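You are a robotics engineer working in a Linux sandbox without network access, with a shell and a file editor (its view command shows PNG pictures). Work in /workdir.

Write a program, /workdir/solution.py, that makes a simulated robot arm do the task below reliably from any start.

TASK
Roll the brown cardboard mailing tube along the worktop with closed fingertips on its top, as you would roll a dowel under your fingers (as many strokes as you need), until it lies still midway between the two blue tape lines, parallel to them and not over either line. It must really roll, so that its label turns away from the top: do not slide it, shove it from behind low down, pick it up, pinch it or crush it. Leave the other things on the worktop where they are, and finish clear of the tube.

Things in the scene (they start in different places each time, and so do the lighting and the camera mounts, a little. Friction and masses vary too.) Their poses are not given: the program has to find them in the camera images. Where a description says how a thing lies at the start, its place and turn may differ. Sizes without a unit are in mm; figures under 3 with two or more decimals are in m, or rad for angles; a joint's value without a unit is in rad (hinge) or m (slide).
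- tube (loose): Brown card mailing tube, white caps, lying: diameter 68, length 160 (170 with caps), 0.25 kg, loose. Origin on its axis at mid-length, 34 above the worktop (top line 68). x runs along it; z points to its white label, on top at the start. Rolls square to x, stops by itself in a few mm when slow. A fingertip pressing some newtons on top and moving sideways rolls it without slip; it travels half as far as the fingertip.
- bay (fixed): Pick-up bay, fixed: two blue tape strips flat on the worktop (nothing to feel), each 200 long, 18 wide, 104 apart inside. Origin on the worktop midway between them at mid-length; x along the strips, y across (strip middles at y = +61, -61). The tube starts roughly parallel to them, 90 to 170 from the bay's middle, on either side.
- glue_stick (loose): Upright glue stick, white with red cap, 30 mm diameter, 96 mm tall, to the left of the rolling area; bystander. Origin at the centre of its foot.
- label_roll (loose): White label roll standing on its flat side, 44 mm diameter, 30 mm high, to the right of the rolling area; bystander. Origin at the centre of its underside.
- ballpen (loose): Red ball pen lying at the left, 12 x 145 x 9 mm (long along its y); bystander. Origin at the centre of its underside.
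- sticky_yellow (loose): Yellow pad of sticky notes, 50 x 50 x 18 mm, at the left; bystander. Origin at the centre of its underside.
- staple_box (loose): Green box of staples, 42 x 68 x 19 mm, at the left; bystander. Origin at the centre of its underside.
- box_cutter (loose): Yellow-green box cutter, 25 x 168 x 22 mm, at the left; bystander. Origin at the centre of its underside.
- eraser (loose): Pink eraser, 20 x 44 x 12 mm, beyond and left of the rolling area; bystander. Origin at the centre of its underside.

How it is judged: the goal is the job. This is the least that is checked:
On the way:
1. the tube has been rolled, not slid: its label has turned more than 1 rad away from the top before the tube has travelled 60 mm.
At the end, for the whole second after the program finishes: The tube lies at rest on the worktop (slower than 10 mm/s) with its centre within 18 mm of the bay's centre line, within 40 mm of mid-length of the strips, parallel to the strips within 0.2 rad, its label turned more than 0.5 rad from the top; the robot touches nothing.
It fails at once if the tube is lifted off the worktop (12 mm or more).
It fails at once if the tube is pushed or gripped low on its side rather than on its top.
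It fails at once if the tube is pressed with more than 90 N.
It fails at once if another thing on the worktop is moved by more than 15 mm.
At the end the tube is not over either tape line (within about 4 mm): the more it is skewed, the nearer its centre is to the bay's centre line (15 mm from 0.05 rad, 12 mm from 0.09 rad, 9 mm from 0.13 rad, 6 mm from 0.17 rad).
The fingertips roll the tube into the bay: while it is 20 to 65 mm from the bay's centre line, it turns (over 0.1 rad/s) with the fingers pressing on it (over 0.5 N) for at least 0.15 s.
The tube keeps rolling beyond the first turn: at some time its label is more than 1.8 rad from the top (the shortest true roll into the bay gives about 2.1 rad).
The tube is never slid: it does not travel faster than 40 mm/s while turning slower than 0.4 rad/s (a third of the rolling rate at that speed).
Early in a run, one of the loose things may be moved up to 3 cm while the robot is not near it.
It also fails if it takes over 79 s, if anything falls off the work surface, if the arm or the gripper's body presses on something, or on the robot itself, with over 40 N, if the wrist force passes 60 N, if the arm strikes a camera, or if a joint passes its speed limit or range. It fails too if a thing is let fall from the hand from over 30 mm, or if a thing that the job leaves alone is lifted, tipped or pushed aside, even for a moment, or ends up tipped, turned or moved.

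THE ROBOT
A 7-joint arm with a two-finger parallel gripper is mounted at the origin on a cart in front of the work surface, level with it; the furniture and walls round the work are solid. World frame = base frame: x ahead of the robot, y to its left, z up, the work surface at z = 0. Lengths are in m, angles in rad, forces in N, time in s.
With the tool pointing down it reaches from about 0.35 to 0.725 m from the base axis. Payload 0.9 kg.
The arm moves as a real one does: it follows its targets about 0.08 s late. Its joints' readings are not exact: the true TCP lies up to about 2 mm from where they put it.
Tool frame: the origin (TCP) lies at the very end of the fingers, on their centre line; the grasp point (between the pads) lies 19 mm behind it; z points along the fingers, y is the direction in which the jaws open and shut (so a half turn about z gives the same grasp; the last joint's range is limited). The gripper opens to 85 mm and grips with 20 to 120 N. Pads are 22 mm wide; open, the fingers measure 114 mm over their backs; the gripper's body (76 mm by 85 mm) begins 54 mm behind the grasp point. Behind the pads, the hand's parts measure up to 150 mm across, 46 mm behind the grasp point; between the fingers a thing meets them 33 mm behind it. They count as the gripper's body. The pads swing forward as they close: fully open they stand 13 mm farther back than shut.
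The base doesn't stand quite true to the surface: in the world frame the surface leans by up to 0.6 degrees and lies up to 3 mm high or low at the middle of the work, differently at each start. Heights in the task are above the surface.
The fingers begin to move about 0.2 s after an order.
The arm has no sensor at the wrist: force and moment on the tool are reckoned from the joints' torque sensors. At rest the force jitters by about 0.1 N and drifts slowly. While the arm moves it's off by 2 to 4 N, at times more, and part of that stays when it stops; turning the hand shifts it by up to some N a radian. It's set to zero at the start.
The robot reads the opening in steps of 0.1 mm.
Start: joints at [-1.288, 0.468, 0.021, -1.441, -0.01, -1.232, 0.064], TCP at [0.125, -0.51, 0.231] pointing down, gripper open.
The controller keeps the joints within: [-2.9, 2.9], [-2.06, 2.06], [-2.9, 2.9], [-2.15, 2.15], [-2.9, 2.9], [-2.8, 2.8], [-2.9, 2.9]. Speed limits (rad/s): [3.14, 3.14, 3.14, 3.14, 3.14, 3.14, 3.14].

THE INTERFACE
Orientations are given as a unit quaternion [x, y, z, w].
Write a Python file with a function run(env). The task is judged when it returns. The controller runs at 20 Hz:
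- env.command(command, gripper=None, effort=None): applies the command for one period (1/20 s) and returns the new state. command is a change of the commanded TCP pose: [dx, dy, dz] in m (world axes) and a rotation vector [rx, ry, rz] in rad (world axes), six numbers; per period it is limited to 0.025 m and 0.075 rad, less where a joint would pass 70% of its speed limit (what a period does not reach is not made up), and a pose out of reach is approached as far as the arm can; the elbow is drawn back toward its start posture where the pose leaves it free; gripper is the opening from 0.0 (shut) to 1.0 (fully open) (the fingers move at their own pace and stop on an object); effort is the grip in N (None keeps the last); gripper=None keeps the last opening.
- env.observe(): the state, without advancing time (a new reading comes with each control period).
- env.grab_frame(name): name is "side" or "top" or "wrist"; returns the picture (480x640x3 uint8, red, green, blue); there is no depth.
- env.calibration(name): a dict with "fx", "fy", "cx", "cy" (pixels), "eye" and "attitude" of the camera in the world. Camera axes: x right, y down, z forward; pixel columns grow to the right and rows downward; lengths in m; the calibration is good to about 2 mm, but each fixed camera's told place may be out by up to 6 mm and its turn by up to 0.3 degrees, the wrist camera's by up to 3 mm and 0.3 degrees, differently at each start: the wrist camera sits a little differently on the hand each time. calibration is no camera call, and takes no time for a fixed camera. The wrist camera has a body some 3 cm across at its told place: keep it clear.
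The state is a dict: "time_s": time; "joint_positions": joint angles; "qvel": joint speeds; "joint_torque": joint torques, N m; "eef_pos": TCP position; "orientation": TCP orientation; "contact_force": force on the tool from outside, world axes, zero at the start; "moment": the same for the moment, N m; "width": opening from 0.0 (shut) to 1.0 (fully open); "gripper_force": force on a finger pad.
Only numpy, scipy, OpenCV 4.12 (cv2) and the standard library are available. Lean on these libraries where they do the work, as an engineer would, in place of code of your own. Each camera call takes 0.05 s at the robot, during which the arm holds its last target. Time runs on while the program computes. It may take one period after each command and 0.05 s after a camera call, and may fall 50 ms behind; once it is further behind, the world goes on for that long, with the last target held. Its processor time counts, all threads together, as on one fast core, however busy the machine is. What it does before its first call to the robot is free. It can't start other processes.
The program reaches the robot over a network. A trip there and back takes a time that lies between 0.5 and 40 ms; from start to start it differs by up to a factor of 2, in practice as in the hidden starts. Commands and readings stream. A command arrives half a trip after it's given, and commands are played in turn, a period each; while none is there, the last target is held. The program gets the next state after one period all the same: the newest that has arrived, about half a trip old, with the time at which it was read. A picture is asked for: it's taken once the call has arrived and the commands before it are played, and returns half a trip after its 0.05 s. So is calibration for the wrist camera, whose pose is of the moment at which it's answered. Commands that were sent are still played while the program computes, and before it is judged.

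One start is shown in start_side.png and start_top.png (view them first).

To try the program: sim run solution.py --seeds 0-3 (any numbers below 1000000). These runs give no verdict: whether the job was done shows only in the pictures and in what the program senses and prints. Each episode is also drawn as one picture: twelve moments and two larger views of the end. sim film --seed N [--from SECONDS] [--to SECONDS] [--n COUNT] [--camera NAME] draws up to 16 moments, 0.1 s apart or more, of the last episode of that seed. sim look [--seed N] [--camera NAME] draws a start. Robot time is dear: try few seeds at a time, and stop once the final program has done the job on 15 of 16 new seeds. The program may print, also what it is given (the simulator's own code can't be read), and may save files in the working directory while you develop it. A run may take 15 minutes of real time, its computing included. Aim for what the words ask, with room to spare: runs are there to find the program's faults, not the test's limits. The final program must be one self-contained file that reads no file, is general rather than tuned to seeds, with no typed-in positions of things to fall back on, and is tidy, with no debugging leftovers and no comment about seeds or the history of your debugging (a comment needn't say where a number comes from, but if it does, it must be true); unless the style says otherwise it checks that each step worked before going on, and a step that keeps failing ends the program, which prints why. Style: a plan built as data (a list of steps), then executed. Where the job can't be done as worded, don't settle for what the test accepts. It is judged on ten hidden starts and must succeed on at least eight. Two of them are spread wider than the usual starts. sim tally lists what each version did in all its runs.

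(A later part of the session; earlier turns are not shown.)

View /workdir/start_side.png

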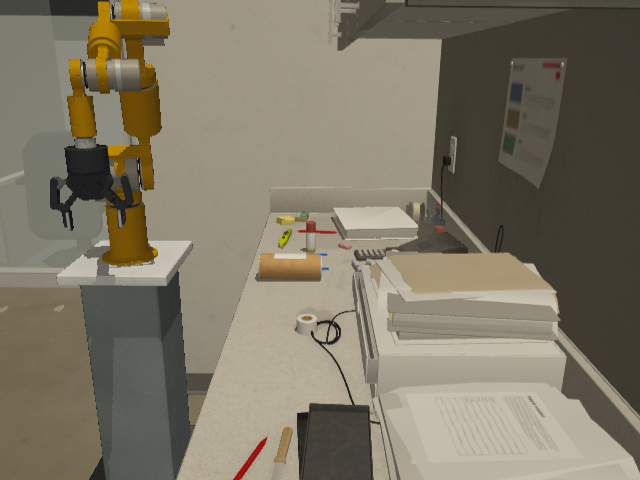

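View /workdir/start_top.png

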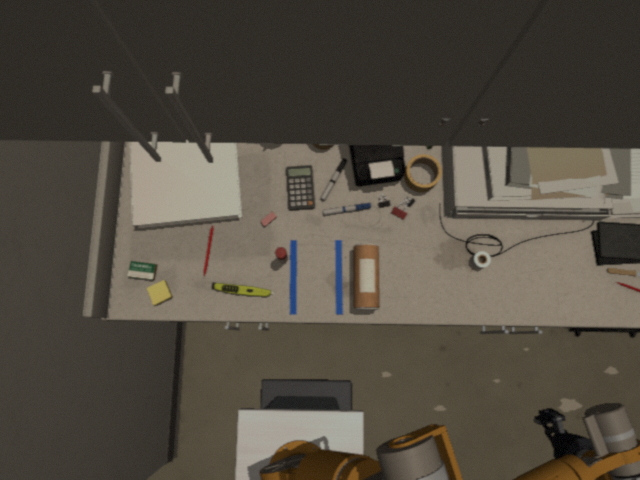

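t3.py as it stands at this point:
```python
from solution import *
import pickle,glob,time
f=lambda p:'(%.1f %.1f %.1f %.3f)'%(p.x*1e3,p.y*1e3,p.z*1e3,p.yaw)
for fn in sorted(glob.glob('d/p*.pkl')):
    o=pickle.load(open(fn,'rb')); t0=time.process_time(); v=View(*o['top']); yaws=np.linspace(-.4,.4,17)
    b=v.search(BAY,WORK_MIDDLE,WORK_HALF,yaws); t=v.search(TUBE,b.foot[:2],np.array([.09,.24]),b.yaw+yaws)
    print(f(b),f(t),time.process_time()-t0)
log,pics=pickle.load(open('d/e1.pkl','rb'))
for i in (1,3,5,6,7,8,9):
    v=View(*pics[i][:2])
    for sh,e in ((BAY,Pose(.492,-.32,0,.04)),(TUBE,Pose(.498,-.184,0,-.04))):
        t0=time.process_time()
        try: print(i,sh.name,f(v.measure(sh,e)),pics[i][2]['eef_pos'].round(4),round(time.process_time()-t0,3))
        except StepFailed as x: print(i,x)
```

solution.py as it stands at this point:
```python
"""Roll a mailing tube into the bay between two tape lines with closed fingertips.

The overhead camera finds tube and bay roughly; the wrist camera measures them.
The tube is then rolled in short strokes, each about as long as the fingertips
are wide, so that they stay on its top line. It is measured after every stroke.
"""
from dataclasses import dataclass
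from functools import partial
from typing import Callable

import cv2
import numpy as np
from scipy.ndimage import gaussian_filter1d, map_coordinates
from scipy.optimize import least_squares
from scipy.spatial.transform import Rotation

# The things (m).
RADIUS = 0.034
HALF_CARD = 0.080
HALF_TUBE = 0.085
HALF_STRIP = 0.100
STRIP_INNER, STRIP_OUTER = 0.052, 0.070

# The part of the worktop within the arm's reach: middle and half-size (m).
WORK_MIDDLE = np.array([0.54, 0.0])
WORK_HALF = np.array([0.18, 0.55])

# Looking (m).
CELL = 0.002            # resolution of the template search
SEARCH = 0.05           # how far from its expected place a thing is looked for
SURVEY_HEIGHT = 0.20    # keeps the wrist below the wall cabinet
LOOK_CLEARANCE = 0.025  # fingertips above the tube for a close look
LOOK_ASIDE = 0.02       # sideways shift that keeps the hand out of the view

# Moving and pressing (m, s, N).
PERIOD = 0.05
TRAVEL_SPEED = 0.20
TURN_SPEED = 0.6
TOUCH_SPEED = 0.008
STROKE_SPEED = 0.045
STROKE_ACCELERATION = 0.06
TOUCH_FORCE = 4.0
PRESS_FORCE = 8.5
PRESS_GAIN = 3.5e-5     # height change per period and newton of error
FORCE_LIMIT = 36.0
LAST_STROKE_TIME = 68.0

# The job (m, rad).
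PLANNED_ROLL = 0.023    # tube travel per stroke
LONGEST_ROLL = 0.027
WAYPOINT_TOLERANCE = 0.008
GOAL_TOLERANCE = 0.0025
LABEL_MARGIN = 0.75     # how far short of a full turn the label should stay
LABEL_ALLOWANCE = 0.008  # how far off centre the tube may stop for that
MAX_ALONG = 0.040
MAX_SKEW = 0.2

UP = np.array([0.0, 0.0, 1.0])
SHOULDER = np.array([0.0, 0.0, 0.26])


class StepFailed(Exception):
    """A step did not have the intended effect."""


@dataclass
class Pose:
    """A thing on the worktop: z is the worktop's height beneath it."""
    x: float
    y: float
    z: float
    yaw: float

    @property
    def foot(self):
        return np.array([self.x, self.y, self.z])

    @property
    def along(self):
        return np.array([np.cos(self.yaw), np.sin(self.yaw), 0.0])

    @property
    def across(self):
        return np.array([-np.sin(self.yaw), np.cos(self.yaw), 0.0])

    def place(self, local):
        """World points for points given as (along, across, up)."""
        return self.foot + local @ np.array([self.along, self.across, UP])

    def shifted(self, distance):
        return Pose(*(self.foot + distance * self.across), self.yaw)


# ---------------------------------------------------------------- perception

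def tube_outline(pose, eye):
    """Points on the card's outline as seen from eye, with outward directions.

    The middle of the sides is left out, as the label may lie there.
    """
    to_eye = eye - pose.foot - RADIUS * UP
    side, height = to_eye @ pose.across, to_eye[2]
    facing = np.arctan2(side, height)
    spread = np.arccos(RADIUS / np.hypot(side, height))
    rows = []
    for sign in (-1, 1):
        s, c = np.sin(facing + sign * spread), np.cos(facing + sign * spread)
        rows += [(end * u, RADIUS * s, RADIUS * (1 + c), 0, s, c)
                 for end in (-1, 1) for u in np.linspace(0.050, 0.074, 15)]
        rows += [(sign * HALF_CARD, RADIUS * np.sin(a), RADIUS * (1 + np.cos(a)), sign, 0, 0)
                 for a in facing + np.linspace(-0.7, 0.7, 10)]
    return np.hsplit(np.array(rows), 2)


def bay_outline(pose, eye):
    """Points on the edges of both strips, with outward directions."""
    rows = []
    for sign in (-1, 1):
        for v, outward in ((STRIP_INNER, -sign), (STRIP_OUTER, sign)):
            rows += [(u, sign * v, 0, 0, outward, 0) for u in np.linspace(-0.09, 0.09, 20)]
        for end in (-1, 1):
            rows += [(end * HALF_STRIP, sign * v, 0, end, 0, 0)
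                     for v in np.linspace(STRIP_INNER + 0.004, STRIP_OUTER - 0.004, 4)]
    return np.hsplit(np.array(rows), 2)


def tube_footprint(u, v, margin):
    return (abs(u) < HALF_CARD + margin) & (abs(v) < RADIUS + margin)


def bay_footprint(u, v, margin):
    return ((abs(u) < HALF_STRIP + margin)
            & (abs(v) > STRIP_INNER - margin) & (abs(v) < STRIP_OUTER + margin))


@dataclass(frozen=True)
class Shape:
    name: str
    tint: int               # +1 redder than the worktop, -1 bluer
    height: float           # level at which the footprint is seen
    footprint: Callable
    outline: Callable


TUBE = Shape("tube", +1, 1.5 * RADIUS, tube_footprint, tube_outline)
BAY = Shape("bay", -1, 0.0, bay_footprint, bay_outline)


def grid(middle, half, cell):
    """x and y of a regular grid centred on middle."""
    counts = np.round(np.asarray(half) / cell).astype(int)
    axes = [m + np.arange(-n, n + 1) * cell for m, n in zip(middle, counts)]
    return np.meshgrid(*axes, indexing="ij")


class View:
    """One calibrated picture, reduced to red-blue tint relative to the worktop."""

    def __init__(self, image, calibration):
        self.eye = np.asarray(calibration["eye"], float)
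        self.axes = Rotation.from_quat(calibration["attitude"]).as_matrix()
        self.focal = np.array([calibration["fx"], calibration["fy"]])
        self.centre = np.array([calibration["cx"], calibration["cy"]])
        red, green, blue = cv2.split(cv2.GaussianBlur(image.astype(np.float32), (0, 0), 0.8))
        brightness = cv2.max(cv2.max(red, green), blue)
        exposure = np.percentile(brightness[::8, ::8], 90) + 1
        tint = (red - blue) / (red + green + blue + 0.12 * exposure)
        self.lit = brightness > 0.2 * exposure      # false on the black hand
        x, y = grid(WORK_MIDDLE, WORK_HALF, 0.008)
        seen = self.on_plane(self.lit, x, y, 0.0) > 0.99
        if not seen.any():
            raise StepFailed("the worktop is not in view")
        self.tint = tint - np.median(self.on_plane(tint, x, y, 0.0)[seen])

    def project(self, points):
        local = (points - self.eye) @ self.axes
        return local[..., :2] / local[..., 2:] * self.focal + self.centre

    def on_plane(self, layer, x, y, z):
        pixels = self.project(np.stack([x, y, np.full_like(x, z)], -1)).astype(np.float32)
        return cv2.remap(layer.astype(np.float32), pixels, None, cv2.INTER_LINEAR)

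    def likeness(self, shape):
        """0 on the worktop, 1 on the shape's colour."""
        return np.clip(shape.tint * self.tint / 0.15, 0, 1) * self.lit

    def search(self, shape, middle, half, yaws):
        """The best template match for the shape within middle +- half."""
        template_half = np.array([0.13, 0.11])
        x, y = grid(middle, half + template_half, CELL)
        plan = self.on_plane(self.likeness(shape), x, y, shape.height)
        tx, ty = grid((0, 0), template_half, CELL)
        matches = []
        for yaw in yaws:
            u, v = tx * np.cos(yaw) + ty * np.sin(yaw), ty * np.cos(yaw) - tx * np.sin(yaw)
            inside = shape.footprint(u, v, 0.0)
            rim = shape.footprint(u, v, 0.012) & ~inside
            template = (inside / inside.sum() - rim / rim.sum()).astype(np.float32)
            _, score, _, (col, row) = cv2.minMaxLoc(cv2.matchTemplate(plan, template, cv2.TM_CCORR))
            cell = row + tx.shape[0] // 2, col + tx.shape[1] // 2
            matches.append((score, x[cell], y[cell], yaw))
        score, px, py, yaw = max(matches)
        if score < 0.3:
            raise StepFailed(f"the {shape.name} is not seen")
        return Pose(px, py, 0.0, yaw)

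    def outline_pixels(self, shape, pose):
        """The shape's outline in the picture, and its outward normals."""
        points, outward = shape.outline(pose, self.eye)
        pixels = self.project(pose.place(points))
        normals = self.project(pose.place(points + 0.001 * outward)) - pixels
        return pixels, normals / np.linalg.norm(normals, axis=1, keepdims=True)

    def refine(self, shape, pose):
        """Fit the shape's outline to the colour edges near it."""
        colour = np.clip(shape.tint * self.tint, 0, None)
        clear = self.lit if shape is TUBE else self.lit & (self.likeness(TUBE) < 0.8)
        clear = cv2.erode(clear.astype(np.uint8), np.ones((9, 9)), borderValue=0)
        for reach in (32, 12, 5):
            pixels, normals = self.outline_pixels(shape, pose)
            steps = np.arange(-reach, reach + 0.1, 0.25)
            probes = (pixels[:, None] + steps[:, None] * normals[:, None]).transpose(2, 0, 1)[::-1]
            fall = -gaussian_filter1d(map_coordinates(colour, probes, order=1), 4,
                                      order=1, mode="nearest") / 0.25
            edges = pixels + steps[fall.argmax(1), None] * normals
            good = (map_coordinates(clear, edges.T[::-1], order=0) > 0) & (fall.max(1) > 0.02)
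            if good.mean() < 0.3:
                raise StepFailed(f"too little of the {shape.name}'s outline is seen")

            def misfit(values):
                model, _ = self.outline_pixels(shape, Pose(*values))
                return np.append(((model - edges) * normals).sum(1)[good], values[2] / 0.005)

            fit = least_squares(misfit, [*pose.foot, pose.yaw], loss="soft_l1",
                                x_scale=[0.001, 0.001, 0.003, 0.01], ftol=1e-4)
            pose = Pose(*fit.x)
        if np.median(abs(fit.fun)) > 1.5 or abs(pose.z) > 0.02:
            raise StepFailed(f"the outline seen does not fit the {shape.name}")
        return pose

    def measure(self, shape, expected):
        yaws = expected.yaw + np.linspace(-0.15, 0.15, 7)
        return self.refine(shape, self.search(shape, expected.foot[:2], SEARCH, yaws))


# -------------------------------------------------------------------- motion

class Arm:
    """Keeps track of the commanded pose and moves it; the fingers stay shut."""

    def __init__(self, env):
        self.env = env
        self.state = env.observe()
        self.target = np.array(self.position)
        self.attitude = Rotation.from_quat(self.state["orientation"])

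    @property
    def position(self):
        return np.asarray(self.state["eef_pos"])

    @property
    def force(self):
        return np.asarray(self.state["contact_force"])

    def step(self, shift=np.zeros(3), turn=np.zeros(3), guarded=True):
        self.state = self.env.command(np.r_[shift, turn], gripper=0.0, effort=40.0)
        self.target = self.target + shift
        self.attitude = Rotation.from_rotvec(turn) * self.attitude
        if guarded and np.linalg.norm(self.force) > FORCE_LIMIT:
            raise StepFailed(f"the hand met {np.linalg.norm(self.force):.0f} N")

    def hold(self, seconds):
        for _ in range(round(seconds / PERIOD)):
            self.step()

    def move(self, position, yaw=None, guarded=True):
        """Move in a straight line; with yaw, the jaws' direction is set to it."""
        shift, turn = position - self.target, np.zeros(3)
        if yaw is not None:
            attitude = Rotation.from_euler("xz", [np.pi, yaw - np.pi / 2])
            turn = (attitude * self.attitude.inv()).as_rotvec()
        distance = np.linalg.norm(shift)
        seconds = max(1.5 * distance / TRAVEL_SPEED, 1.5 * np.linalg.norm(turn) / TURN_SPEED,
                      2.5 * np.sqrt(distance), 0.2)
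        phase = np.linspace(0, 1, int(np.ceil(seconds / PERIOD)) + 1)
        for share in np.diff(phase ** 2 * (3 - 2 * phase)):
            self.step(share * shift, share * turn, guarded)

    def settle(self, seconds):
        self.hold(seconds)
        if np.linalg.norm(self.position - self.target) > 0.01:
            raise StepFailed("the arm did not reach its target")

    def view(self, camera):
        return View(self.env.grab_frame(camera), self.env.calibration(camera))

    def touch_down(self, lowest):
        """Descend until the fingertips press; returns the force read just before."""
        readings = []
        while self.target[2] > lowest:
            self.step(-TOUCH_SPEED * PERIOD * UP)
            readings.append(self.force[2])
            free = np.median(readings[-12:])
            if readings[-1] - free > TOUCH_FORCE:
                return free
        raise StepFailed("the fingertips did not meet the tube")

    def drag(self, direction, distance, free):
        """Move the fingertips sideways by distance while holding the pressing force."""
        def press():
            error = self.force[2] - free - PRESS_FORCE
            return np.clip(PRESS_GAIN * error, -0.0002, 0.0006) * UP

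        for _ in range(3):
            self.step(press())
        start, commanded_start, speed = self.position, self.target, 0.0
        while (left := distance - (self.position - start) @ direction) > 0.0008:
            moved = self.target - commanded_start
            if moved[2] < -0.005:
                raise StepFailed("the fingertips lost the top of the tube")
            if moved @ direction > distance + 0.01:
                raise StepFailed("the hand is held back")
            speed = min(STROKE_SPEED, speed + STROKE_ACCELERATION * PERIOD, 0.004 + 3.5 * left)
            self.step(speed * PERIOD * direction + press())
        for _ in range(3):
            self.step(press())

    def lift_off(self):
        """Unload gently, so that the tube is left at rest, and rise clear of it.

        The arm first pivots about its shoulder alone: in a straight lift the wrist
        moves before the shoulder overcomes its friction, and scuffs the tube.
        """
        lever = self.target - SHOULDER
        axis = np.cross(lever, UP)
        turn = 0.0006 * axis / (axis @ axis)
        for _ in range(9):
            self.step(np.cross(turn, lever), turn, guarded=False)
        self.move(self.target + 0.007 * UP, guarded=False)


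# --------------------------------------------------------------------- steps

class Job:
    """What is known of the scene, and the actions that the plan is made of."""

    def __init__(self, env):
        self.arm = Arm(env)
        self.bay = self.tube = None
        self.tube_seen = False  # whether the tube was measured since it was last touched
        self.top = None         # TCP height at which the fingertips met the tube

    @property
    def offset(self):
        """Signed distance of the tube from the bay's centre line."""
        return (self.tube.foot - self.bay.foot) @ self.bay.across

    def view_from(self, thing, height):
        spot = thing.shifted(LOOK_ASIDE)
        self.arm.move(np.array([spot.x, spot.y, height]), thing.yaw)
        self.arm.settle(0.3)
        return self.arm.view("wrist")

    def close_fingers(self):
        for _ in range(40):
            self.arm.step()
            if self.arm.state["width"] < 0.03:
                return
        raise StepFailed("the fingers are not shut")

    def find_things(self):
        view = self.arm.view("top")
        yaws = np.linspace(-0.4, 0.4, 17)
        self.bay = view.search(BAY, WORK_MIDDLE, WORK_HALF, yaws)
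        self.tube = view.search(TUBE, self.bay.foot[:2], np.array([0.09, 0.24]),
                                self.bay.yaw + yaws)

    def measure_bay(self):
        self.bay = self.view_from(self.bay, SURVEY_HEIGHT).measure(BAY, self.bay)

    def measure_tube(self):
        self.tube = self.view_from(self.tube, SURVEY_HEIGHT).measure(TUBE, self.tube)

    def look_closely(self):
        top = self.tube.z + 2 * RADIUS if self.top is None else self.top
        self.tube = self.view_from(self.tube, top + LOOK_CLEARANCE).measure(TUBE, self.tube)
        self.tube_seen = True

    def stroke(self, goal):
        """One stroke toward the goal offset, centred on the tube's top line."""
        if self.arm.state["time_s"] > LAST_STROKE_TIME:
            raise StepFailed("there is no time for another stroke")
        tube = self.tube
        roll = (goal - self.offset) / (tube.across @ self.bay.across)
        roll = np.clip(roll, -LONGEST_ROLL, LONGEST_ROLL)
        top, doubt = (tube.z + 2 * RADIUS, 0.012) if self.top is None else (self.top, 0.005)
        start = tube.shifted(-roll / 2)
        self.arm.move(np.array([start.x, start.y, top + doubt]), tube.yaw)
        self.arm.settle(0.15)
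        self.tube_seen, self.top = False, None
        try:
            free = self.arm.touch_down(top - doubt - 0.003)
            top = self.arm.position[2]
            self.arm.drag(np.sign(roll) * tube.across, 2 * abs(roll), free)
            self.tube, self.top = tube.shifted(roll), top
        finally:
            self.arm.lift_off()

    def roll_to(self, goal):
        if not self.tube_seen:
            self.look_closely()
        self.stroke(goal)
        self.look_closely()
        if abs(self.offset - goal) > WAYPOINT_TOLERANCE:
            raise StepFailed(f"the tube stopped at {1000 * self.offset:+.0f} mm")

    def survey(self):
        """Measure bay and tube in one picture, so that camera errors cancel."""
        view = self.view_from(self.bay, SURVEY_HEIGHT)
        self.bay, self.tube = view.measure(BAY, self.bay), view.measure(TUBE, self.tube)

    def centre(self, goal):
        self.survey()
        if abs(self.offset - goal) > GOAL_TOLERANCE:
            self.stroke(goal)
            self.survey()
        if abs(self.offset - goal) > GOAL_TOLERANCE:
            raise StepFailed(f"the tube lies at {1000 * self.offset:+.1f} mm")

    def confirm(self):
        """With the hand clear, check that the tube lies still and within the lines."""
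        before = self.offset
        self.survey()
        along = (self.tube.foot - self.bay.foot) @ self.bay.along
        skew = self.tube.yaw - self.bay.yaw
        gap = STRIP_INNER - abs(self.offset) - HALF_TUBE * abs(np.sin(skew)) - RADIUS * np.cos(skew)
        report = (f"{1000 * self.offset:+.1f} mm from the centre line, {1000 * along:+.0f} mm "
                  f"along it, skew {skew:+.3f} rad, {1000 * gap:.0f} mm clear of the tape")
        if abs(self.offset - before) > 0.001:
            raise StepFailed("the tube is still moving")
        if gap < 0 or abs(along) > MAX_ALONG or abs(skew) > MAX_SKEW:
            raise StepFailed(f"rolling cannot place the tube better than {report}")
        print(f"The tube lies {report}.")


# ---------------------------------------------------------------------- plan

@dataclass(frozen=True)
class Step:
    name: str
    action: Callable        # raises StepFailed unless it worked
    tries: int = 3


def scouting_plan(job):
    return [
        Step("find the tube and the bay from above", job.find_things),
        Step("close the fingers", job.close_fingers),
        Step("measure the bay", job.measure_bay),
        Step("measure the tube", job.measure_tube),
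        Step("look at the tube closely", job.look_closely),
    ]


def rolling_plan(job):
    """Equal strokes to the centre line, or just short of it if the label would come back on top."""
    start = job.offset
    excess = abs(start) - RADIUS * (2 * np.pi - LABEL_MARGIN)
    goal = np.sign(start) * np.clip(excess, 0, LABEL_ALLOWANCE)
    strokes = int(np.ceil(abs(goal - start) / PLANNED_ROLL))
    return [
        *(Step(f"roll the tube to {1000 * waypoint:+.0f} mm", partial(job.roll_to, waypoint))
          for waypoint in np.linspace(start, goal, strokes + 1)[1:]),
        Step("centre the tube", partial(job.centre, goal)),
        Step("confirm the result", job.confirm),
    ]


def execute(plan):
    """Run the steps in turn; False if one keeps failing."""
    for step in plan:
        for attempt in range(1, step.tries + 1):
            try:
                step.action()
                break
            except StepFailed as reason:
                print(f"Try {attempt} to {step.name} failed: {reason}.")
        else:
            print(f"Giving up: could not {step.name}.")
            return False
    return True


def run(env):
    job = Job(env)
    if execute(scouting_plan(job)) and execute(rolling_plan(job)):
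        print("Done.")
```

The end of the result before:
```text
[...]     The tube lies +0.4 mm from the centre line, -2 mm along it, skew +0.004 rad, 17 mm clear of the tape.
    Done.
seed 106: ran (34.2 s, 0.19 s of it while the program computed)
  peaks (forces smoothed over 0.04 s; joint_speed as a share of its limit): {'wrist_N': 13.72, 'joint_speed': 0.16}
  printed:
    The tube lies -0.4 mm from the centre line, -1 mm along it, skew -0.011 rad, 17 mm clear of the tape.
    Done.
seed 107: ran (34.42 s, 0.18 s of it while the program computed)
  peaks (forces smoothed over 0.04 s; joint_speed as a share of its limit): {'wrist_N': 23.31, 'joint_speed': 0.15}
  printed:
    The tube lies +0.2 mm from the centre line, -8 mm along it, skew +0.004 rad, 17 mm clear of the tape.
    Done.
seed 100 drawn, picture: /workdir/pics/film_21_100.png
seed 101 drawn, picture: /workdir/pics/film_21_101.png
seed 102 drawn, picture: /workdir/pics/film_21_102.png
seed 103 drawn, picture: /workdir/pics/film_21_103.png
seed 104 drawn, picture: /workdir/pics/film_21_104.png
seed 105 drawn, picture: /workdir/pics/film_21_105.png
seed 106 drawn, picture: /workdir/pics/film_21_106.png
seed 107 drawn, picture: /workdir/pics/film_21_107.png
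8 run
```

```bash
cd /workdir; python3 - <<'E'
s=open('/workdir/solution.py').read()
def rep(a,b):
    global s
    assert s.count(a)==1,a
    s=s.replace(a,b)
rep('''            fit = least_squares(misfit, [*pose.foot, pose.yaw], loss="soft_l1",
                                x_scale=[0.001, 0.001, 0.003, 0.01], ftol=1e-4)
''','''            guess, leeway = np.r_[pose.foot, pose.yaw], np.array([0.025, 0.025, 0.025, 0.2])
            fit = least_squares(misfit, guess, bounds=(guess - leeway, guess + leeway),
                                x_scale=leeway, loss="soft_l1", ftol=1e-4)
''')
open('/workdir/solution.py','w').write(s)
E
python3 -W error t5.py | tail -18; python3 t3.py | tail -14
```

View /workdir/pics/film_21_105.png

```text
('same', 'top') 5 fail 0 max mm 0.0
('same', 'bay') 10 fail 0 max mm 0.0
('same', 'tube') 49 fail 0 max mm 0.0
('x0.6', 'top') 5 fail 0 max mm 2.0
('x0.6', 'bay') 10 fail 0 max mm 0.0
('x0.6', 'tube') 49 fail 0 max mm 0.0
('x0.4', 'top') 5 fail 0 max mm 0.0
('x0.4', 'bay') 10 fail 0 max mm 0.0
('x0.4', 'tube') 49 fail 0 max mm 0.1
('x1.4', 'top') 5 fail 0 max mm 0.0
('x1.4', 'bay') 10 fail 0 max mm 0.0
('x1.4', 'tube') 49 fail 0 max mm 0.0
('warm', 'top') 5 fail 0 max mm 2.0
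('warm', 'bay') 10 fail 0 max mm 0.0
('warm', 'tube') 49 fail 0 max mm 0.0
('cool', 'top') 5 fail 0 max mm 0.0
('cool', 'bay') 10 fail 0 max mm 0.0
('cool', 'tube') 49 fail 0 max mm 0.0
1 bay (492.2 -316.3 -1.7 0.015) [ 0.4953 -0.272   0.2007] 0.027
1 tube (495.7 -179.8 -3.8 -0.014) [ 0.4953 -0.272   0.2007] 0.032
3 bay (491.9 -316.5 -1.7 0.013) [ 0.4978 -0.1847  0.0856] 0.03
3 tube (495.5 -180.5 -3.0 -0.016) [ 0.4978 -0.1847  0.0856] 0.029
5 bay (492.3 -316.5 -2.5 0.014) [ 0.4981 -0.1855  0.0646] 0.028
5 tube (495.1 -181.3 -1.9 -0.017) [ 0.4981 -0.1855  0.0646] 0.033
6 bay (492.3 -316.4 -2.4 0.016) [ 0.4977 -0.2038  0.0639] 0.031
6 tube (495.0 -190.3 -2.3 -0.016) [ 0.4977 -0.2038  0.0639] 0.04
7 bay (491.8 -316.5 -1.3 0.013) [ 0.4986 -0.1668  0.0642] 0.032
7 tube (495.6 -172.0 -2.5 -0.016) [ 0.4986 -0.1668  0.0642] 0.034
8 bay (492.1 -316.5 -1.7 0.013) [ 0.4982 -0.1646  0.0772] 0.032
8 tube (495.9 -171.2 -2.8 -0.016) [ 0.4982 -0.1646  0.0772] 0.036
9 bay (492.0 -316.7 -2.1 0.013) [ 0.4995 -0.1637  0.1788] 0.028
9 tube (495.8 -171.4 -3.7 -0.018) [ 0.4995 -0.1637  0.1788] 0.03
Exception ignored in: <_io.FileIO name='d/r_306041.pkl' mode='rb' closefd=True>
Traceback (most recent call last):
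  File "/workdir/t5.py", line 10, in <module>
    log,pics=pickle.load(open(fn,'rb')); pics=[(cv2.imdecode(i,1),c) for i,c in pics]
ResourceWarning: unclosed file <_io.BufferedReader name='d/r_306041.pkl'>
Exception ignored in: <_io.FileIO name='d/r_310227.pkl' mode='rb' closefd=True>
Traceback (most recent call last):
  File "/workdir/t5.py", line 10, in <module>
    log,pics=pickle.load(open(fn,'rb')); pics=[(cv2.imdecode(i,1),c) for i,c in pics]
ResourceWarning: unclosed file <_io.BufferedReader name='d/r_310227.pkl'>
Exception ignored in: <_io.FileIO name='d/r_322624.pkl' mode='rb' closefd=True>
Traceback (most recent call last):
  File "/workdir/t5.py", line 10, in <module>
    log,pics=pickle.load(open(fn,'rb')); pics=[(cv2.imdecode(i,1),c) for i,c in pics]
ResourceWarning: unclosed file <_io.BufferedReader name='d/r_322624.pkl'>
Exception ignored in: <_io.FileIO name='d/r_332191.pkl' mode='rb' closefd=True>
Traceback (most recent call last):
  File "/workdir/t5.py", line 10, in <module>
    log,pics=pickle.load(open(fn,'rb')); pics=[(cv2.imdecode(i,1),c) for i,c in pics]
ResourceWarning: unclosed file <_io.BufferedReader name='d/r_332191.pkl'>
Exception ignored in: <_io.FileIO name='d/r_333230.pkl' mode='rb' closefd=True>
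Traceback (most recent call last):
  File "/workdir/t5.py", line 10, in <module>
    log,pics=pickle.load(open(fn,'rb')); pics=[(cv2.imdecode(i,1),c) for i,c in pics]
ResourceWarning: unclosed file <_io.BufferedReader name='d/r_333230.pkl'>
```

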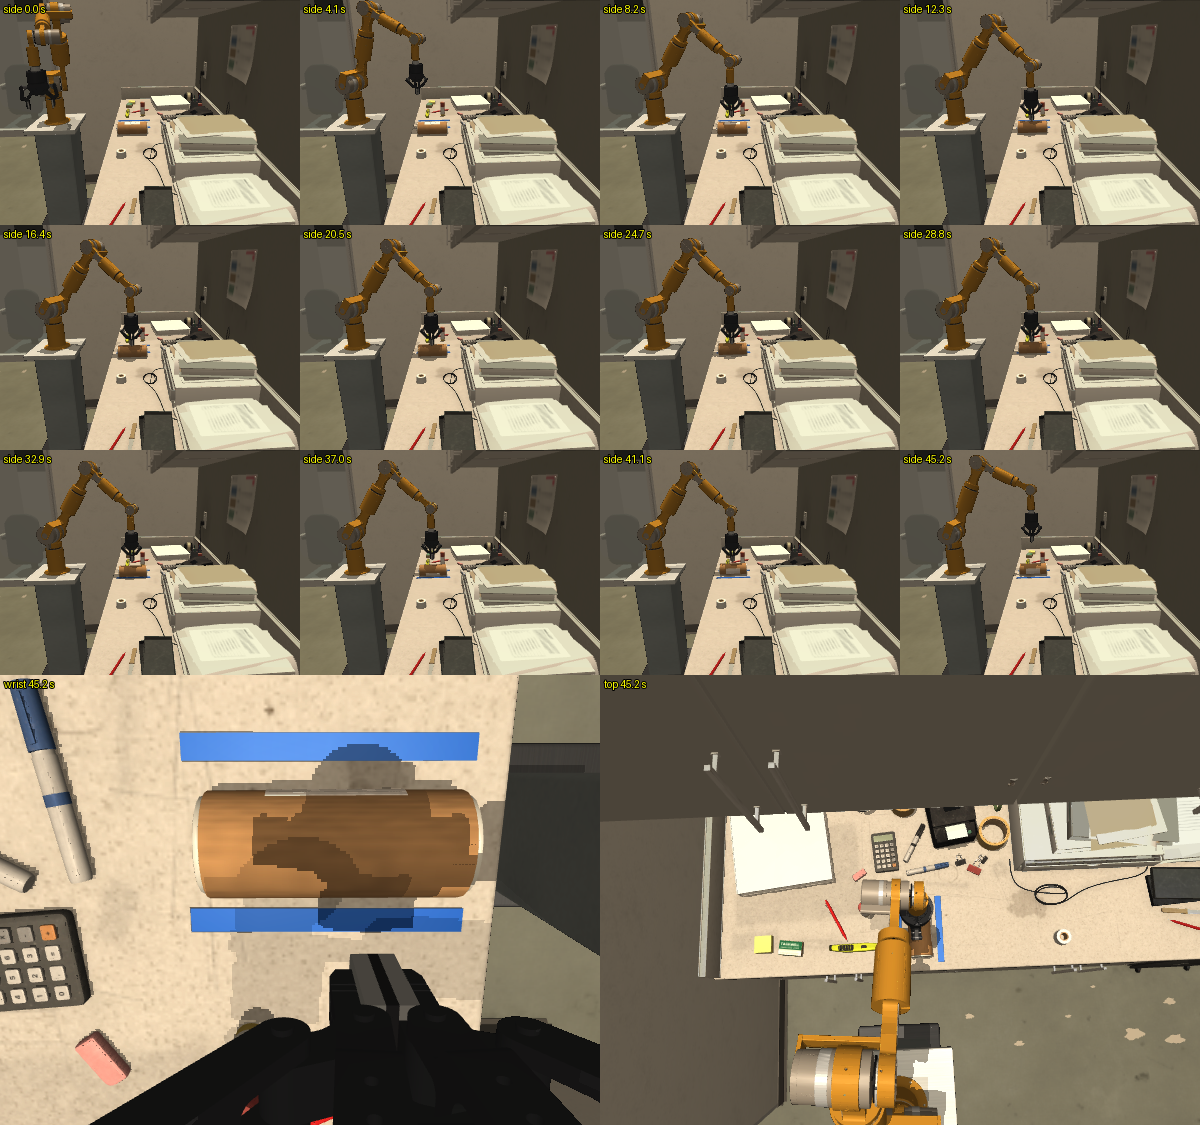

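```bash
cd /workdir; sed -n 150,460p solution.py; python3 -m pyflakes solution.py 2>&1 | head
```

```bash
cd /workdir; sim run solution.py --seeds 200-207 | grep -v drawn
```

```text
    """x and y of a regular grid centred on middle."""
    counts = np.round(np.asarray(half) / cell).astype(int)
    axes = [m + np.arange(-n, n + 1) * cell for m, n in zip(middle, counts)]
    return np.meshgrid(*axes, indexing="ij")


class View:
    """One calibrated picture, reduced to red-blue tint relative to the worktop."""

    def __init__(self, image, calibration):
        self.eye = np.asarray(calibration["eye"], float)
        self.axes = Rotation.from_quat(calibration["attitude"]).as_matrix()
        self.focal = np.array([calibration["fx"], calibration["fy"]])
        self.centre = np.array([calibration["cx"], calibration["cy"]])
        red, green, blue = cv2.split(cv2.GaussianBlur(image.astype(np.float32), (0, 0), 0.8))
        brightness = cv2.max(cv2.max(red, green), blue)
        exposure = np.percentile(brightness[::8, ::8], 90) + 1
        tint = (red - blue) / (red + green + blue + 0.12 * exposure)
        self.lit = brightness > 0.2 * exposure      # false on the black hand
        x, y = grid(WORK_MIDDLE, WORK_HALF, 0.008)
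        seen = self.on_plane(self.lit, x, y, 0.0) > 0.99
        if not seen.any():
            raise StepFailed("the worktop is not in view")
        self.tint = tint - np.median(self.on_plane(tint, x, y, 0.0)[seen])

    def project(self, points):
        local = (points - self.eye) @ self.axes
        return local[..., :2] / local[..., 2:] * self.focal + self.centre

    def on_plane(self, layer, x, y, z):
        pixels = self.project(np.stack([x, y, np.full_like(x, z)], -1)).astype(np.float32)
        return cv2.remap(layer.astype(np.float32), pixels, None, cv2.INTER_LINEAR)

    def likeness(self, shape):
        """0 on the worktop, 1 on the shape's colour."""
        return np.clip(shape.tint * self.tint / 0.15, 0, 1) * self.lit

    def search(self, shape, middle, half, yaws):
        """The best template match for the shape within middle +- half."""
        template_half = np.array([0.13, 0.11])
        x, y = grid(middle, half + template_half, CELL)
        plan = self.on_plane(self.likeness(shape), x, y, shape.height)
        tx, ty = grid((0, 0), template_half, CELL)
        matches = []
        for yaw in yaws:
            u, v = tx * np.cos(yaw) + ty * np.sin(yaw), ty * np.cos(yaw) - tx * np.sin(yaw)
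            inside = shape.footprint(u, v, 0.0)
            rim = shape.footprint(u, v, 0.012) & ~inside
            template = (inside / inside.sum() - rim / rim.sum()).astype(np.float32)
            _, score, _, (col, row) = cv2.minMaxLoc(cv2.matchTemplate(plan, template, cv2.TM_CCORR))
            cell = row + tx.shape[0] // 2, col + tx.shape[1] // 2
            matches.append((score, x[cell], y[cell], yaw))
        score, px, py, yaw = max(matches)
        if score < 0.3:
            raise StepFailed(f"the {shape.name} is not seen")
        return Pose(px, py, 0.0, yaw)

    def outline_pixels(self, shape, pose):
        """The shape's outline in the picture, and its outward normals."""
        points, outward = shape.outline(pose, self.eye)
        pixels = self.project(pose.place(points))
        normals = self.project(pose.place(points + 0.001 * outward)) - pixels
        return pixels, normals / np.linalg.norm(normals, axis=1, keepdims=True)

    def refine(self, shape, pose):
        """Fit the shape's outline to the colour edges near it."""
        colour = np.clip(shape.tint * self.tint, 0, None)
        clear = self.lit if shape is TUBE else self.lit & (self.likeness(TUBE) < 0.8)
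        clear = cv2.erode(clear.astype(np.uint8), np.ones((9, 9)), borderValue=0)
        for reach in (32, 12, 5):
            pixels, normals = self.outline_pixels(shape, pose)
            steps = np.arange(-reach, reach + 0.1, 0.25)
            probes = (pixels[:, None] + steps[:, None] * normals[:, None]).transpose(2, 0, 1)[::-1]
            fall = -gaussian_filter1d(map_coordinates(colour, probes, order=1), 4,
                                      order=1, mode="nearest") / 0.25
            edges = pixels + steps[fall.argmax(1), None] * normals
            good = (map_coordinates(clear, edges.T[::-1], order=0) > 0) & (fall.max(1) > 0.02)
            if good.mean() < 0.3:
                raise StepFailed(f"too little of the {shape.name}'s outline is seen")

            def misfit(values):
                model, _ = self.outline_pixels(shape, Pose(*values))
                return np.append(((model - edges) * normals).sum(1)[good], values[2] / 0.005)

            guess, leeway = np.r_[pose.foot, pose.yaw], np.array([0.025, 0.025, 0.025, 0.2])
            fit = least_squares(misfit, guess, bounds=(guess - leeway, guess + leeway),
                                x_scale=leeway, loss="soft_l1", ftol=1e-4)
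            pose = Pose(*fit.x)
        if np.median(abs(fit.fun)) > 1.5 or abs(pose.z) > 0.02:
            raise StepFailed(f"the outline seen does not fit the {shape.name}")
        return pose

    def measure(self, shape, expected):
        yaws = expected.yaw + np.linspace(-0.15, 0.15, 7)
        return self.refine(shape, self.search(shape, expected.foot[:2], SEARCH, yaws))


# -------------------------------------------------------------------- motion

class Arm:
    """Keeps track of the commanded pose and moves it; the fingers stay shut."""

    def __init__(self, env):
        self.env = env
        self.state = env.observe()
        self.target = np.array(self.position)
        self.attitude = Rotation.from_quat(self.state["orientation"])

    @property
    def position(self):
        return np.asarray(self.state["eef_pos"])

    @property
    def force(self):
        return np.asarray(self.state["contact_force"])

    def step(self, shift=np.zeros(3), turn=np.zeros(3), guarded=True):
        self.state = self.env.command(np.r_[shift, turn], gripper=0.0, effort=40.0)
        self.target = self.target + shift
        self.attitude = Rotation.from_rotvec(turn) * self.attitude
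        if guarded and np.linalg.norm(self.force) > FORCE_LIMIT:
            raise StepFailed(f"the hand met {np.linalg.norm(self.force):.0f} N")

    def hold(self, seconds):
        for _ in range(round(seconds / PERIOD)):
            self.step()

    def move(self, position, yaw=None, guarded=True):
        """Move in a straight line; with yaw, the jaws' direction is set to it."""
        shift, turn = position - self.target, np.zeros(3)
        if yaw is not None:
            attitude = Rotation.from_euler("xz", [np.pi, yaw - np.pi / 2])
            turn = (attitude * self.attitude.inv()).as_rotvec()
        distance = np.linalg.norm(shift)
        seconds = max(1.5 * distance / TRAVEL_SPEED, 1.5 * np.linalg.norm(turn) / TURN_SPEED,
                      2.5 * np.sqrt(distance), 0.2)
        phase = np.linspace(0, 1, int(np.ceil(seconds / PERIOD)) + 1)
        for share in np.diff(phase ** 2 * (3 - 2 * phase)):
            self.step(share * shift, share * turn, guarded)

    def settle(self, seconds):
        self.hold(seconds)
        if np.linalg.norm(self.position - self.target) > 0.01:
            raise StepFailed("the arm did not reach its target")

    def view(self, camera):
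        return View(self.env.grab_frame(camera), self.env.calibration(camera))

    def touch_down(self, lowest):
        """Descend until the fingertips press; returns the force read just before."""
        readings = []
        while self.target[2] > lowest:
            self.step(-TOUCH_SPEED * PERIOD * UP)
            readings.append(self.force[2])
            free = np.median(readings[-12:])
            if readings[-1] - free > TOUCH_FORCE:
                return free
        raise StepFailed("the fingertips did not meet the tube")

    def drag(self, direction, distance, free):
        """Move the fingertips sideways by distance while holding the pressing force."""
        def press():
            error = self.force[2] - free - PRESS_FORCE
            return np.clip(PRESS_GAIN * error, -0.0002, 0.0006) * UP

        for _ in range(3):
            self.step(press())
        start, commanded_start, speed = self.position, self.target, 0.0
        while (left := distance - (self.position - start) @ direction) > 0.0008:
            moved = self.target - commanded_start
            if moved[2] < -0.005:
                raise StepFailed("the fingertips lost the top of the tube")
            if moved @ direction > distance + 0.01:
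                raise StepFailed("the hand is held back")
            speed = min(STROKE_SPEED, speed + STROKE_ACCELERATION * PERIOD, 0.004 + 3.5 * left)
            self.step(speed * PERIOD * direction + press())
        for _ in range(3):
            self.step(press())

    def lift_off(self):
        """Unload gently, so that the tube is left at rest, and rise clear of it.

        The arm first pivots about its shoulder alone: in a straight lift the wrist
        moves before the shoulder overcomes its friction, and scuffs the tube.
        """
        lever = self.target - SHOULDER
        axis = np.cross(lever, UP)
        turn = 0.0006 * axis / (axis @ axis)
        for _ in range(9):
            self.step(np.cross(turn, lever), turn, guarded=False)
        self.move(self.target + 0.007 * UP, guarded=False)


# --------------------------------------------------------------------- steps

class Job:
    """What is known of the scene, and the actions that the plan is made of."""

    def __init__(self, env):
        self.arm = Arm(env)
        self.bay = self.tube = None
        self.tube_seen = False  # whether the tube was measured since it was last touched
        self.top = None         # TCP height at which the fingertips met the tube

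    @property
    def offset(self):
        """Signed distance of the tube from the bay's centre line."""
        return (self.tube.foot - self.bay.foot) @ self.bay.across

    def view_from(self, thing, height):
        spot = thing.shifted(LOOK_ASIDE)
        self.arm.move(np.array([spot.x, spot.y, height]), thing.yaw)
        self.arm.settle(0.3)
        return self.arm.view("wrist")

    def close_fingers(self):
        for _ in range(40):
            self.arm.step()
            if self.arm.state["width"] < 0.03:
                return
        raise StepFailed("the fingers are not shut")

    def find_things(self):
        view = self.arm.view("top")
        yaws = np.linspace(-0.4, 0.4, 17)
        self.bay = view.search(BAY, WORK_MIDDLE, WORK_HALF, yaws)
        self.tube = view.search(TUBE, self.bay.foot[:2], np.array([0.09, 0.24]),
                                self.bay.yaw + yaws)

    def measure_bay(self):
        self.bay = self.view_from(self.bay, SURVEY_HEIGHT).measure(BAY, self.bay)

    def measure_tube(self):
        self.tube = self.view_from(self.tube, SURVEY_HEIGHT).measure(TUBE, self.tube)

    def look_closely(self):
        top = self.tube.z + 2 * RADIUS if self.top is None else self.top
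        self.tube = self.view_from(self.tube, top + LOOK_CLEARANCE).measure(TUBE, self.tube)
        self.tube_seen = True

    def stroke(self, goal):
        """One stroke toward the goal offset, centred on the tube's top line."""
        if self.arm.state["time_s"] > LAST_STROKE_TIME:
            raise StepFailed("there is no time for another stroke")
        tube = self.tube
        roll = (goal - self.offset) / (tube.across @ self.bay.across)
        roll = np.clip(roll, -LONGEST_ROLL, LONGEST_ROLL)
        top, doubt = (tube.z + 2 * RADIUS, 0.012) if self.top is None else (self.top, 0.005)
        start = tube.shifted(-roll / 2)
        self.arm.move(np.array([start.x, start.y, top + doubt]), tube.yaw)
        self.arm.settle(0.15)
        self.tube_seen, self.top = False, None
        try:
            free = self.arm.touch_down(top - doubt - 0.003)
            top = self.arm.position[2]
            self.arm.drag(np.sign(roll) * tube.across, 2 * abs(roll), free)
            self.tube, self.top = tube.shifted(roll), top
        finally:
            self.arm.lift_off()

    def roll_to(self, goal):
        if not self.tube_seen:
            self.look_closely()
        self.stroke(goal)
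        self.look_closely()
        if abs(self.offset - goal) > WAYPOINT_TOLERANCE:
            raise StepFailed(f"the tube stopped at {1000 * self.offset:+.0f} mm")

    def survey(self):
        """Measure bay and tube in one picture, so that camera errors cancel."""
        view = self.view_from(self.bay, SURVEY_HEIGHT)
        self.bay, self.tube = view.measure(BAY, self.bay), view.measure(TUBE, self.tube)

    def centre(self, goal):
        self.survey()
        if abs(self.offset - goal) > GOAL_TOLERANCE:
            self.stroke(goal)
            self.survey()
        if abs(self.offset - goal) > GOAL_TOLERANCE:
            raise StepFailed(f"the tube lies at {1000 * self.offset:+.1f} mm")

    def confirm(self):
        """With the hand clear, check that the tube lies still and within the lines."""
        before = self.offset
        self.survey()
        along = (self.tube.foot - self.bay.foot) @ self.bay.along
        skew = self.tube.yaw - self.bay.yaw
        gap = STRIP_INNER - abs(self.offset) - HALF_TUBE * abs(np.sin(skew)) - RADIUS * np.cos(skew)
        report = (f"{1000 * self.offset:+.1f} mm from the centre line, {1000 * along:+.0f} mm "
                  f"along it, skew {skew:+.3f} rad, {1000 * gap:.0f} mm clear of the tape")
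        if abs(self.offset - before) > 0.001:
            raise StepFailed("the tube is still moving")
        if gap < 0 or abs(along) > MAX_ALONG or abs(skew) > MAX_SKEW:
            raise StepFailed(f"rolling cannot place the tube better than {report}")
        print(f"The tube lies {report}.")


# ---------------------------------------------------------------------- plan

@dataclass(frozen=True)
class Step:
    name: str
    action: Callable        # raises StepFailed unless it worked
    tries: int = 3


def scouting_plan(job):
    return [
        Step("find the tube and the bay from above", job.find_things),
        Step("close the fingers", job.close_fingers),
        Step("measure the bay", job.measure_bay),
```

```text
seed 200: ran (39.14 s, 0.21 s of it while the program computed)
  peaks (forces smoothed over 0.04 s; joint_speed as a share of its limit): {'wrist_N': 21.58, 'joint_speed': 0.16}
  printed:
    The tube lies -0.5 mm from the centre line, +2 mm along it, skew -0.012 rad, 17 mm clear of the tape.
    Done.
seed 201: ran (39.56 s, 0.23 s of it while the program computed)
  peaks (forces smoothed over 0.04 s; joint_speed as a share of its limit): {'wrist_N': 22.1, 'joint_speed': 0.16}
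  printed:
    The tube lies +0.3 mm from the centre line, +2 mm along it, skew +0.004 rad, 17 mm clear of the tape.
    Done.
seed 202: ran (40.98 s, 0.22 s of it while the program computed)
  peaks (forces smoothed over 0.04 s; joint_speed as a share of its limit): {'wrist_N': 23.16, 'joint_speed': 0.16}
  printed:
    The tube lies +0.6 mm from the centre line, -8 mm along it, skew +0.033 rad, 15 mm clear of the tape.
    Done.
seed 203: ran (48.53 s, 0.2 s of it while the program computed)
  peaks (forces smoothed over 0.04 s; joint_speed as a share of its limit): {'wrist_N': 22.81, 'joint_speed': 0.17}
  printed:
    The tube lies +0.2 mm from the centre line, +8 mm along it, skew -0.012 rad, 17 mm clear of the tape.
    Done.
seed 204: ran (40.19 s, 0.19 s of it while the program computed)
  peaks (forces smoothed over 0.04 s; joint_speed as a share of its limit): {'wrist_N': 22.91, 'joint_speed': 0.16}
  printed:
    The tube lies +0.7 mm from the centre line, +1 mm along it, skew +0.014 rad, 16 mm clear of the tape.
    Done.
seed 205: ran (44.82 s, 0.29 s of it while the program computed)
  peaks (forces smoothed over 0.04 s; joint_speed as a share of its limit): {'wrist_N': 25.04, 'joint_speed': 0.18}
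  printed:
    The tube lies +0.7 mm from the centre line, +9 mm along it, skew -0.018 rad, 16 mm clear of the tape.
    Done.
seed 206: ran (49.29 s, 0.26 s of it while the program computed)
  peaks (forces smoothed over 0.04 s; joint_speed as a share of its limit): {'wrist_N': 23.2, 'joint_speed': 0.17}
  printed:
    The tube lies +0.8 mm from the centre line, -0 mm along it, skew +0.037 rad, 14 mm clear of the tape.
    Done.
seed 207: ran (40.18 s, 0.2 s of it while the program computed)
  peaks (forces smoothed over 0.04 s; joint_speed as a share of its limit): {'wrist_N': 23.58, 'joint_speed': 0.17}
  printed:
    The tube lies +0.1 mm from the centre line, +8 mm along it, skew -0.022 rad, 16 mm clear of the tape.
    Done.
8 run
```

```bash
cd /workdir; sim run solution.py --seeds 208-215 | grep -v drawn; sim tally; python3 - <<'E'
import cv2,glob,numpy as np
ims=[]
for s in range(200,216):
    im=cv2.imread(glob.glob(f'/workdir/pics/film_*_{s}.png')[0])[675:,:600]
    im=cv2.resize(im,(440,330),interpolation=cv2.INTER_AREA); cv2.putText(im,str(s),(380,320),0,.7,(0,255,255),2); ims.append(im)
cv2.imwrite('/workdir/m.png',np.vstack([np.hstack(ims[i:i+4]) for i in range(0,16,4)]))
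E
```

View /workdir/m.png

```text
seed 208: ran (45.23 s, 0.2 s of it while the program computed)
  peaks (forces smoothed over 0.04 s; joint_speed as a share of its limit): {'wrist_N': 22.15, 'joint_speed': 0.17}
  printed:
    The tube lies -0.7 mm from the centre line, -7 mm along it, skew -0.015 rad, 16 mm clear of the tape.
    Done.
seed 209: ran (39.63 s, 0.21 s of it while the program computed)
  peaks (forces smoothed over 0.04 s; joint_speed as a share of its limit): {'wrist_N': 14.56, 'joint_speed': 0.17}
  printed:
    The tube lies -0.7 mm from the centre line, -2 mm along it, skew -0.043 rad, 14 mm clear of the tape.
    Done.
seed 210: ran (39.83 s, 0.19 s of it while the program computed)
  peaks (forces smoothed over 0.04 s; joint_speed as a share of its limit): {'wrist_N': 15.58, 'joint_speed': 0.16}
  printed:
    The tube lies -0.6 mm from the centre line, +7 mm along it, skew -0.004 rad, 17 mm clear of the tape.
    Done.
seed 211: ran (35.03 s, 0.18 s of it while the program computed)
  peaks (forces smoothed over 0.04 s; joint_speed as a share of its limit): {'wrist_N': 23.81, 'joint_speed': 0.17}
  printed:
    The tube lies +0.6 mm from the centre line, -0 mm along it, skew -0.012 rad, 16 mm clear of the tape.
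    Done.
seed 212: ran (44.93 s, 0.18 s of it while the program computed)
  peaks (forces smoothed over 0.04 s; joint_speed as a share of its limit): {'wrist_N': 14.94, 'joint_speed': 0.15}
  printed:
    The tube lies -0.8 mm from the centre line, +7 mm along it, skew +0.014 rad, 16 mm clear of the tape.
    Done.
seed 213: ran (40.65 s, 0.17 s of it while the program computed)
  peaks (forces smoothed over 0.04 s; joint_speed as a share of its limit): {'wrist_N': 25.35, 'joint_speed': 0.18}
  printed:
    The tube lies -0.2 mm from the centre line, +4 mm along it, skew -0.019 rad, 16 mm clear of the tape.
    Done.
seed 214: ran (44.19 s, 0.17 s of it while the program computed)
  peaks (forces smoothed over 0.04 s; joint_speed as a share of its limit): {'wrist_N': 24.77, 'joint_speed': 0.18}
  printed:
    The tube lies +0.8 mm from the centre line, +1 mm along it, skew +0.036 rad, 14 mm clear of the tape.
    Done.
seed 215: ran (39.57 s, 0.18 s of it while the program computed)
  peaks (forces smoothed over 0.04 s; joint_speed as a share of its limit): {'wrist_N': 21.34, 'joint_speed': 0.16}
  printed:
    The tube lies -0.0 mm from the centre line, -7 mm along it, skew +0.039 rad, 15 mm clear of the tape.
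    Done.
8 run
version 1, probe.py: 6 runs, on seeds 0-5; peak wrist force 0 N, highest fall 0 mm, largest shift of a thing to be left alone 0 mm
version 2, e1.py: 1 runs, on seeds 3; peak wrist force 29 N, highest fall 0 mm, largest shift of a thing to be left alone 0 mm
version 3, dbg.py: 2 runs, on seeds 0-1; peak wrist force 25 N, highest fall 0 mm, largest shift of a thing to be left alone 0 mm
version 4, dbg.py: 4 runs, on seeds 1-4; peak wrist force 24 N, highest fall 0 mm, largest shift of a thing to be left alone 0 mm
version 5, solution.py: 8 runs, on seeds 100-107; peak wrist force 24 N, highest fall 0 mm, largest shift of a thing to be left alone 0 mm
version 6, solution.py as it stands: 16 runs, on seeds 200-215; peak wrist force 25 N, highest fall 0 mm, largest shift of a thing to be left alone 0 mm
```

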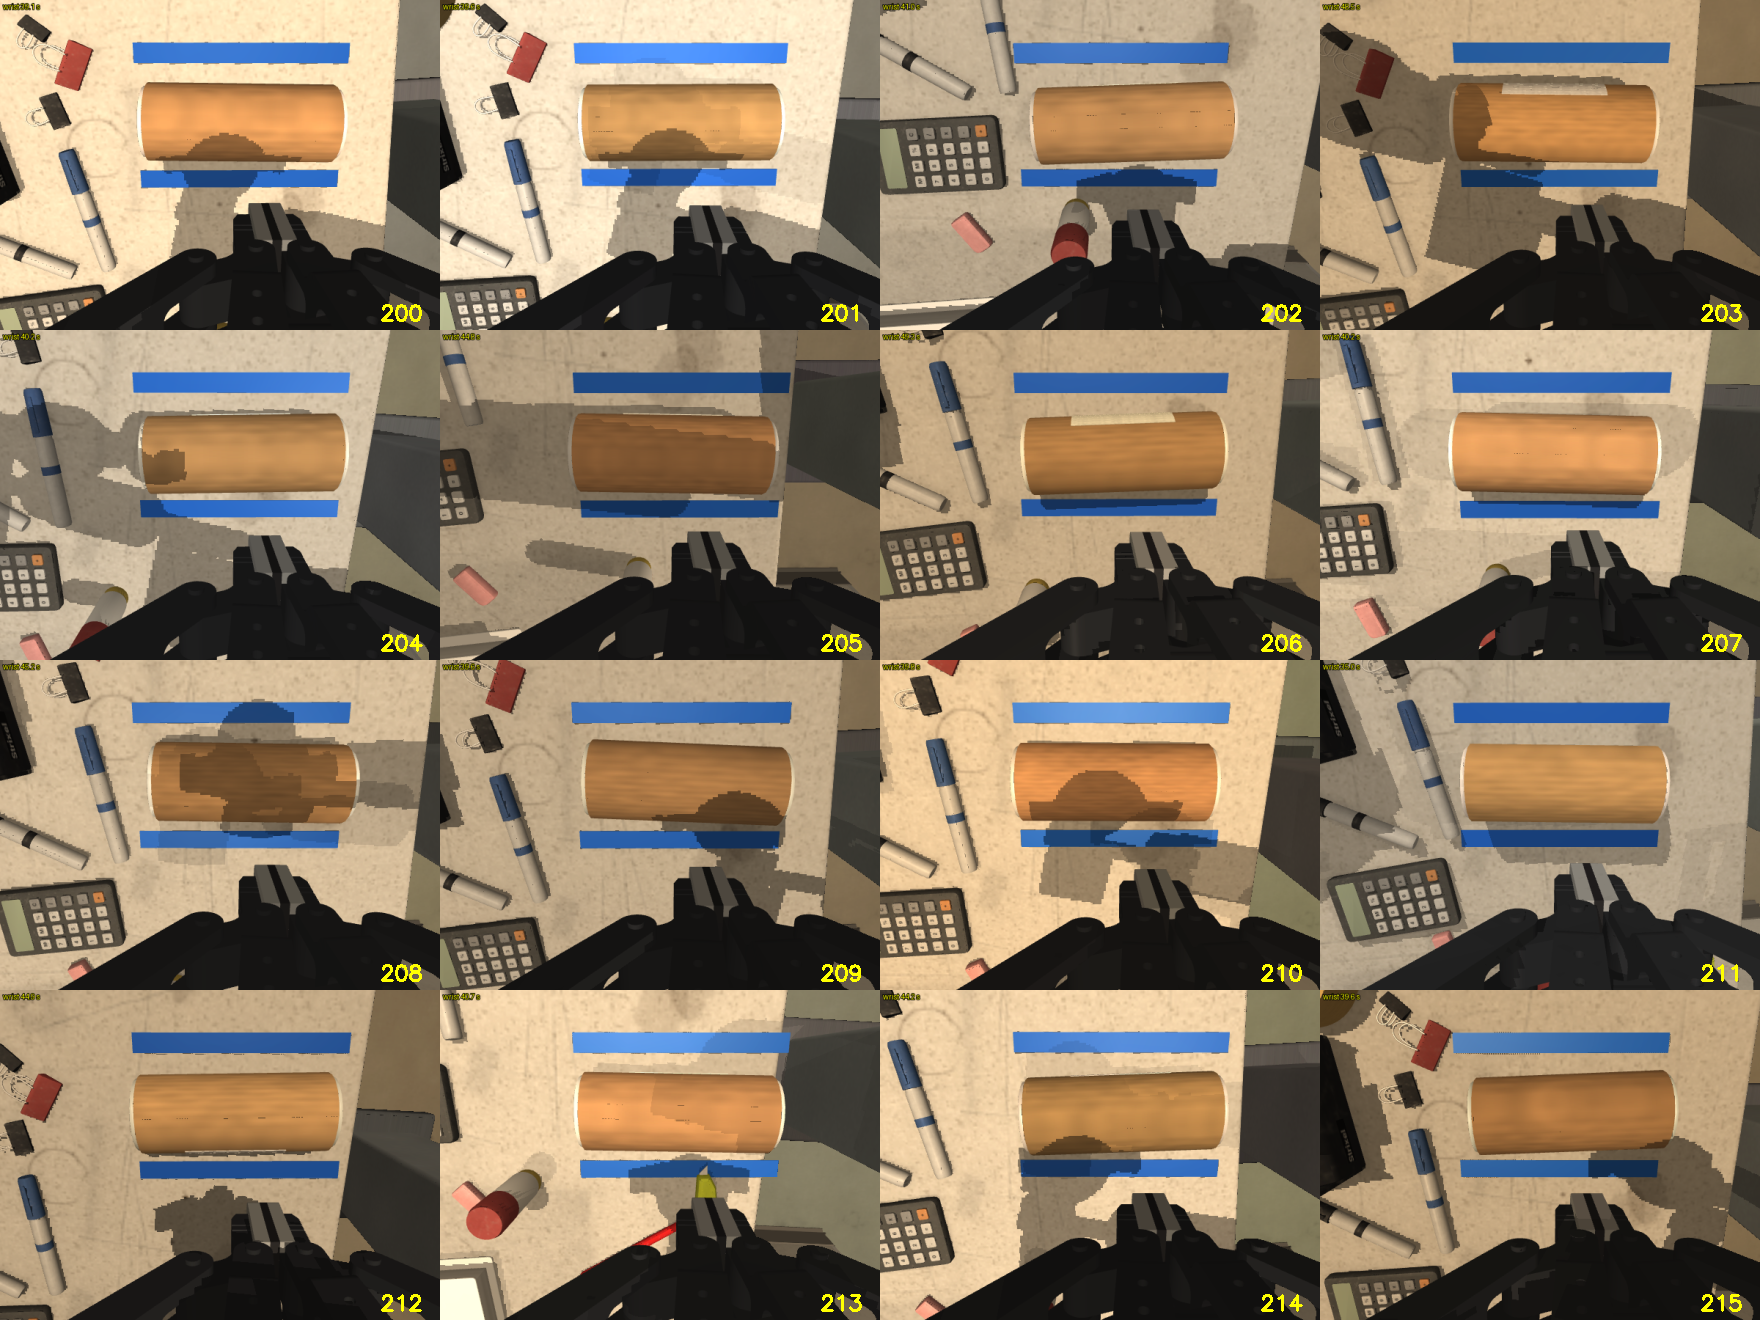

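```bash
cd /workdir; rm -rf d __pycache__ probe.py mont.py vis.py t[1-5].py e1.py dbg.py mkdbg.py m.png m2.png w.png; ls; sim tally | tail -1
```

```text
pics
solution.py
start_side.png
start_top.png
version 6, solution.py as it stands: 16 runs, on seeds 200-215; peak wrist force 25 N, highest fall 0 mm, largest shift of a thing to be left alone 0 mm
```

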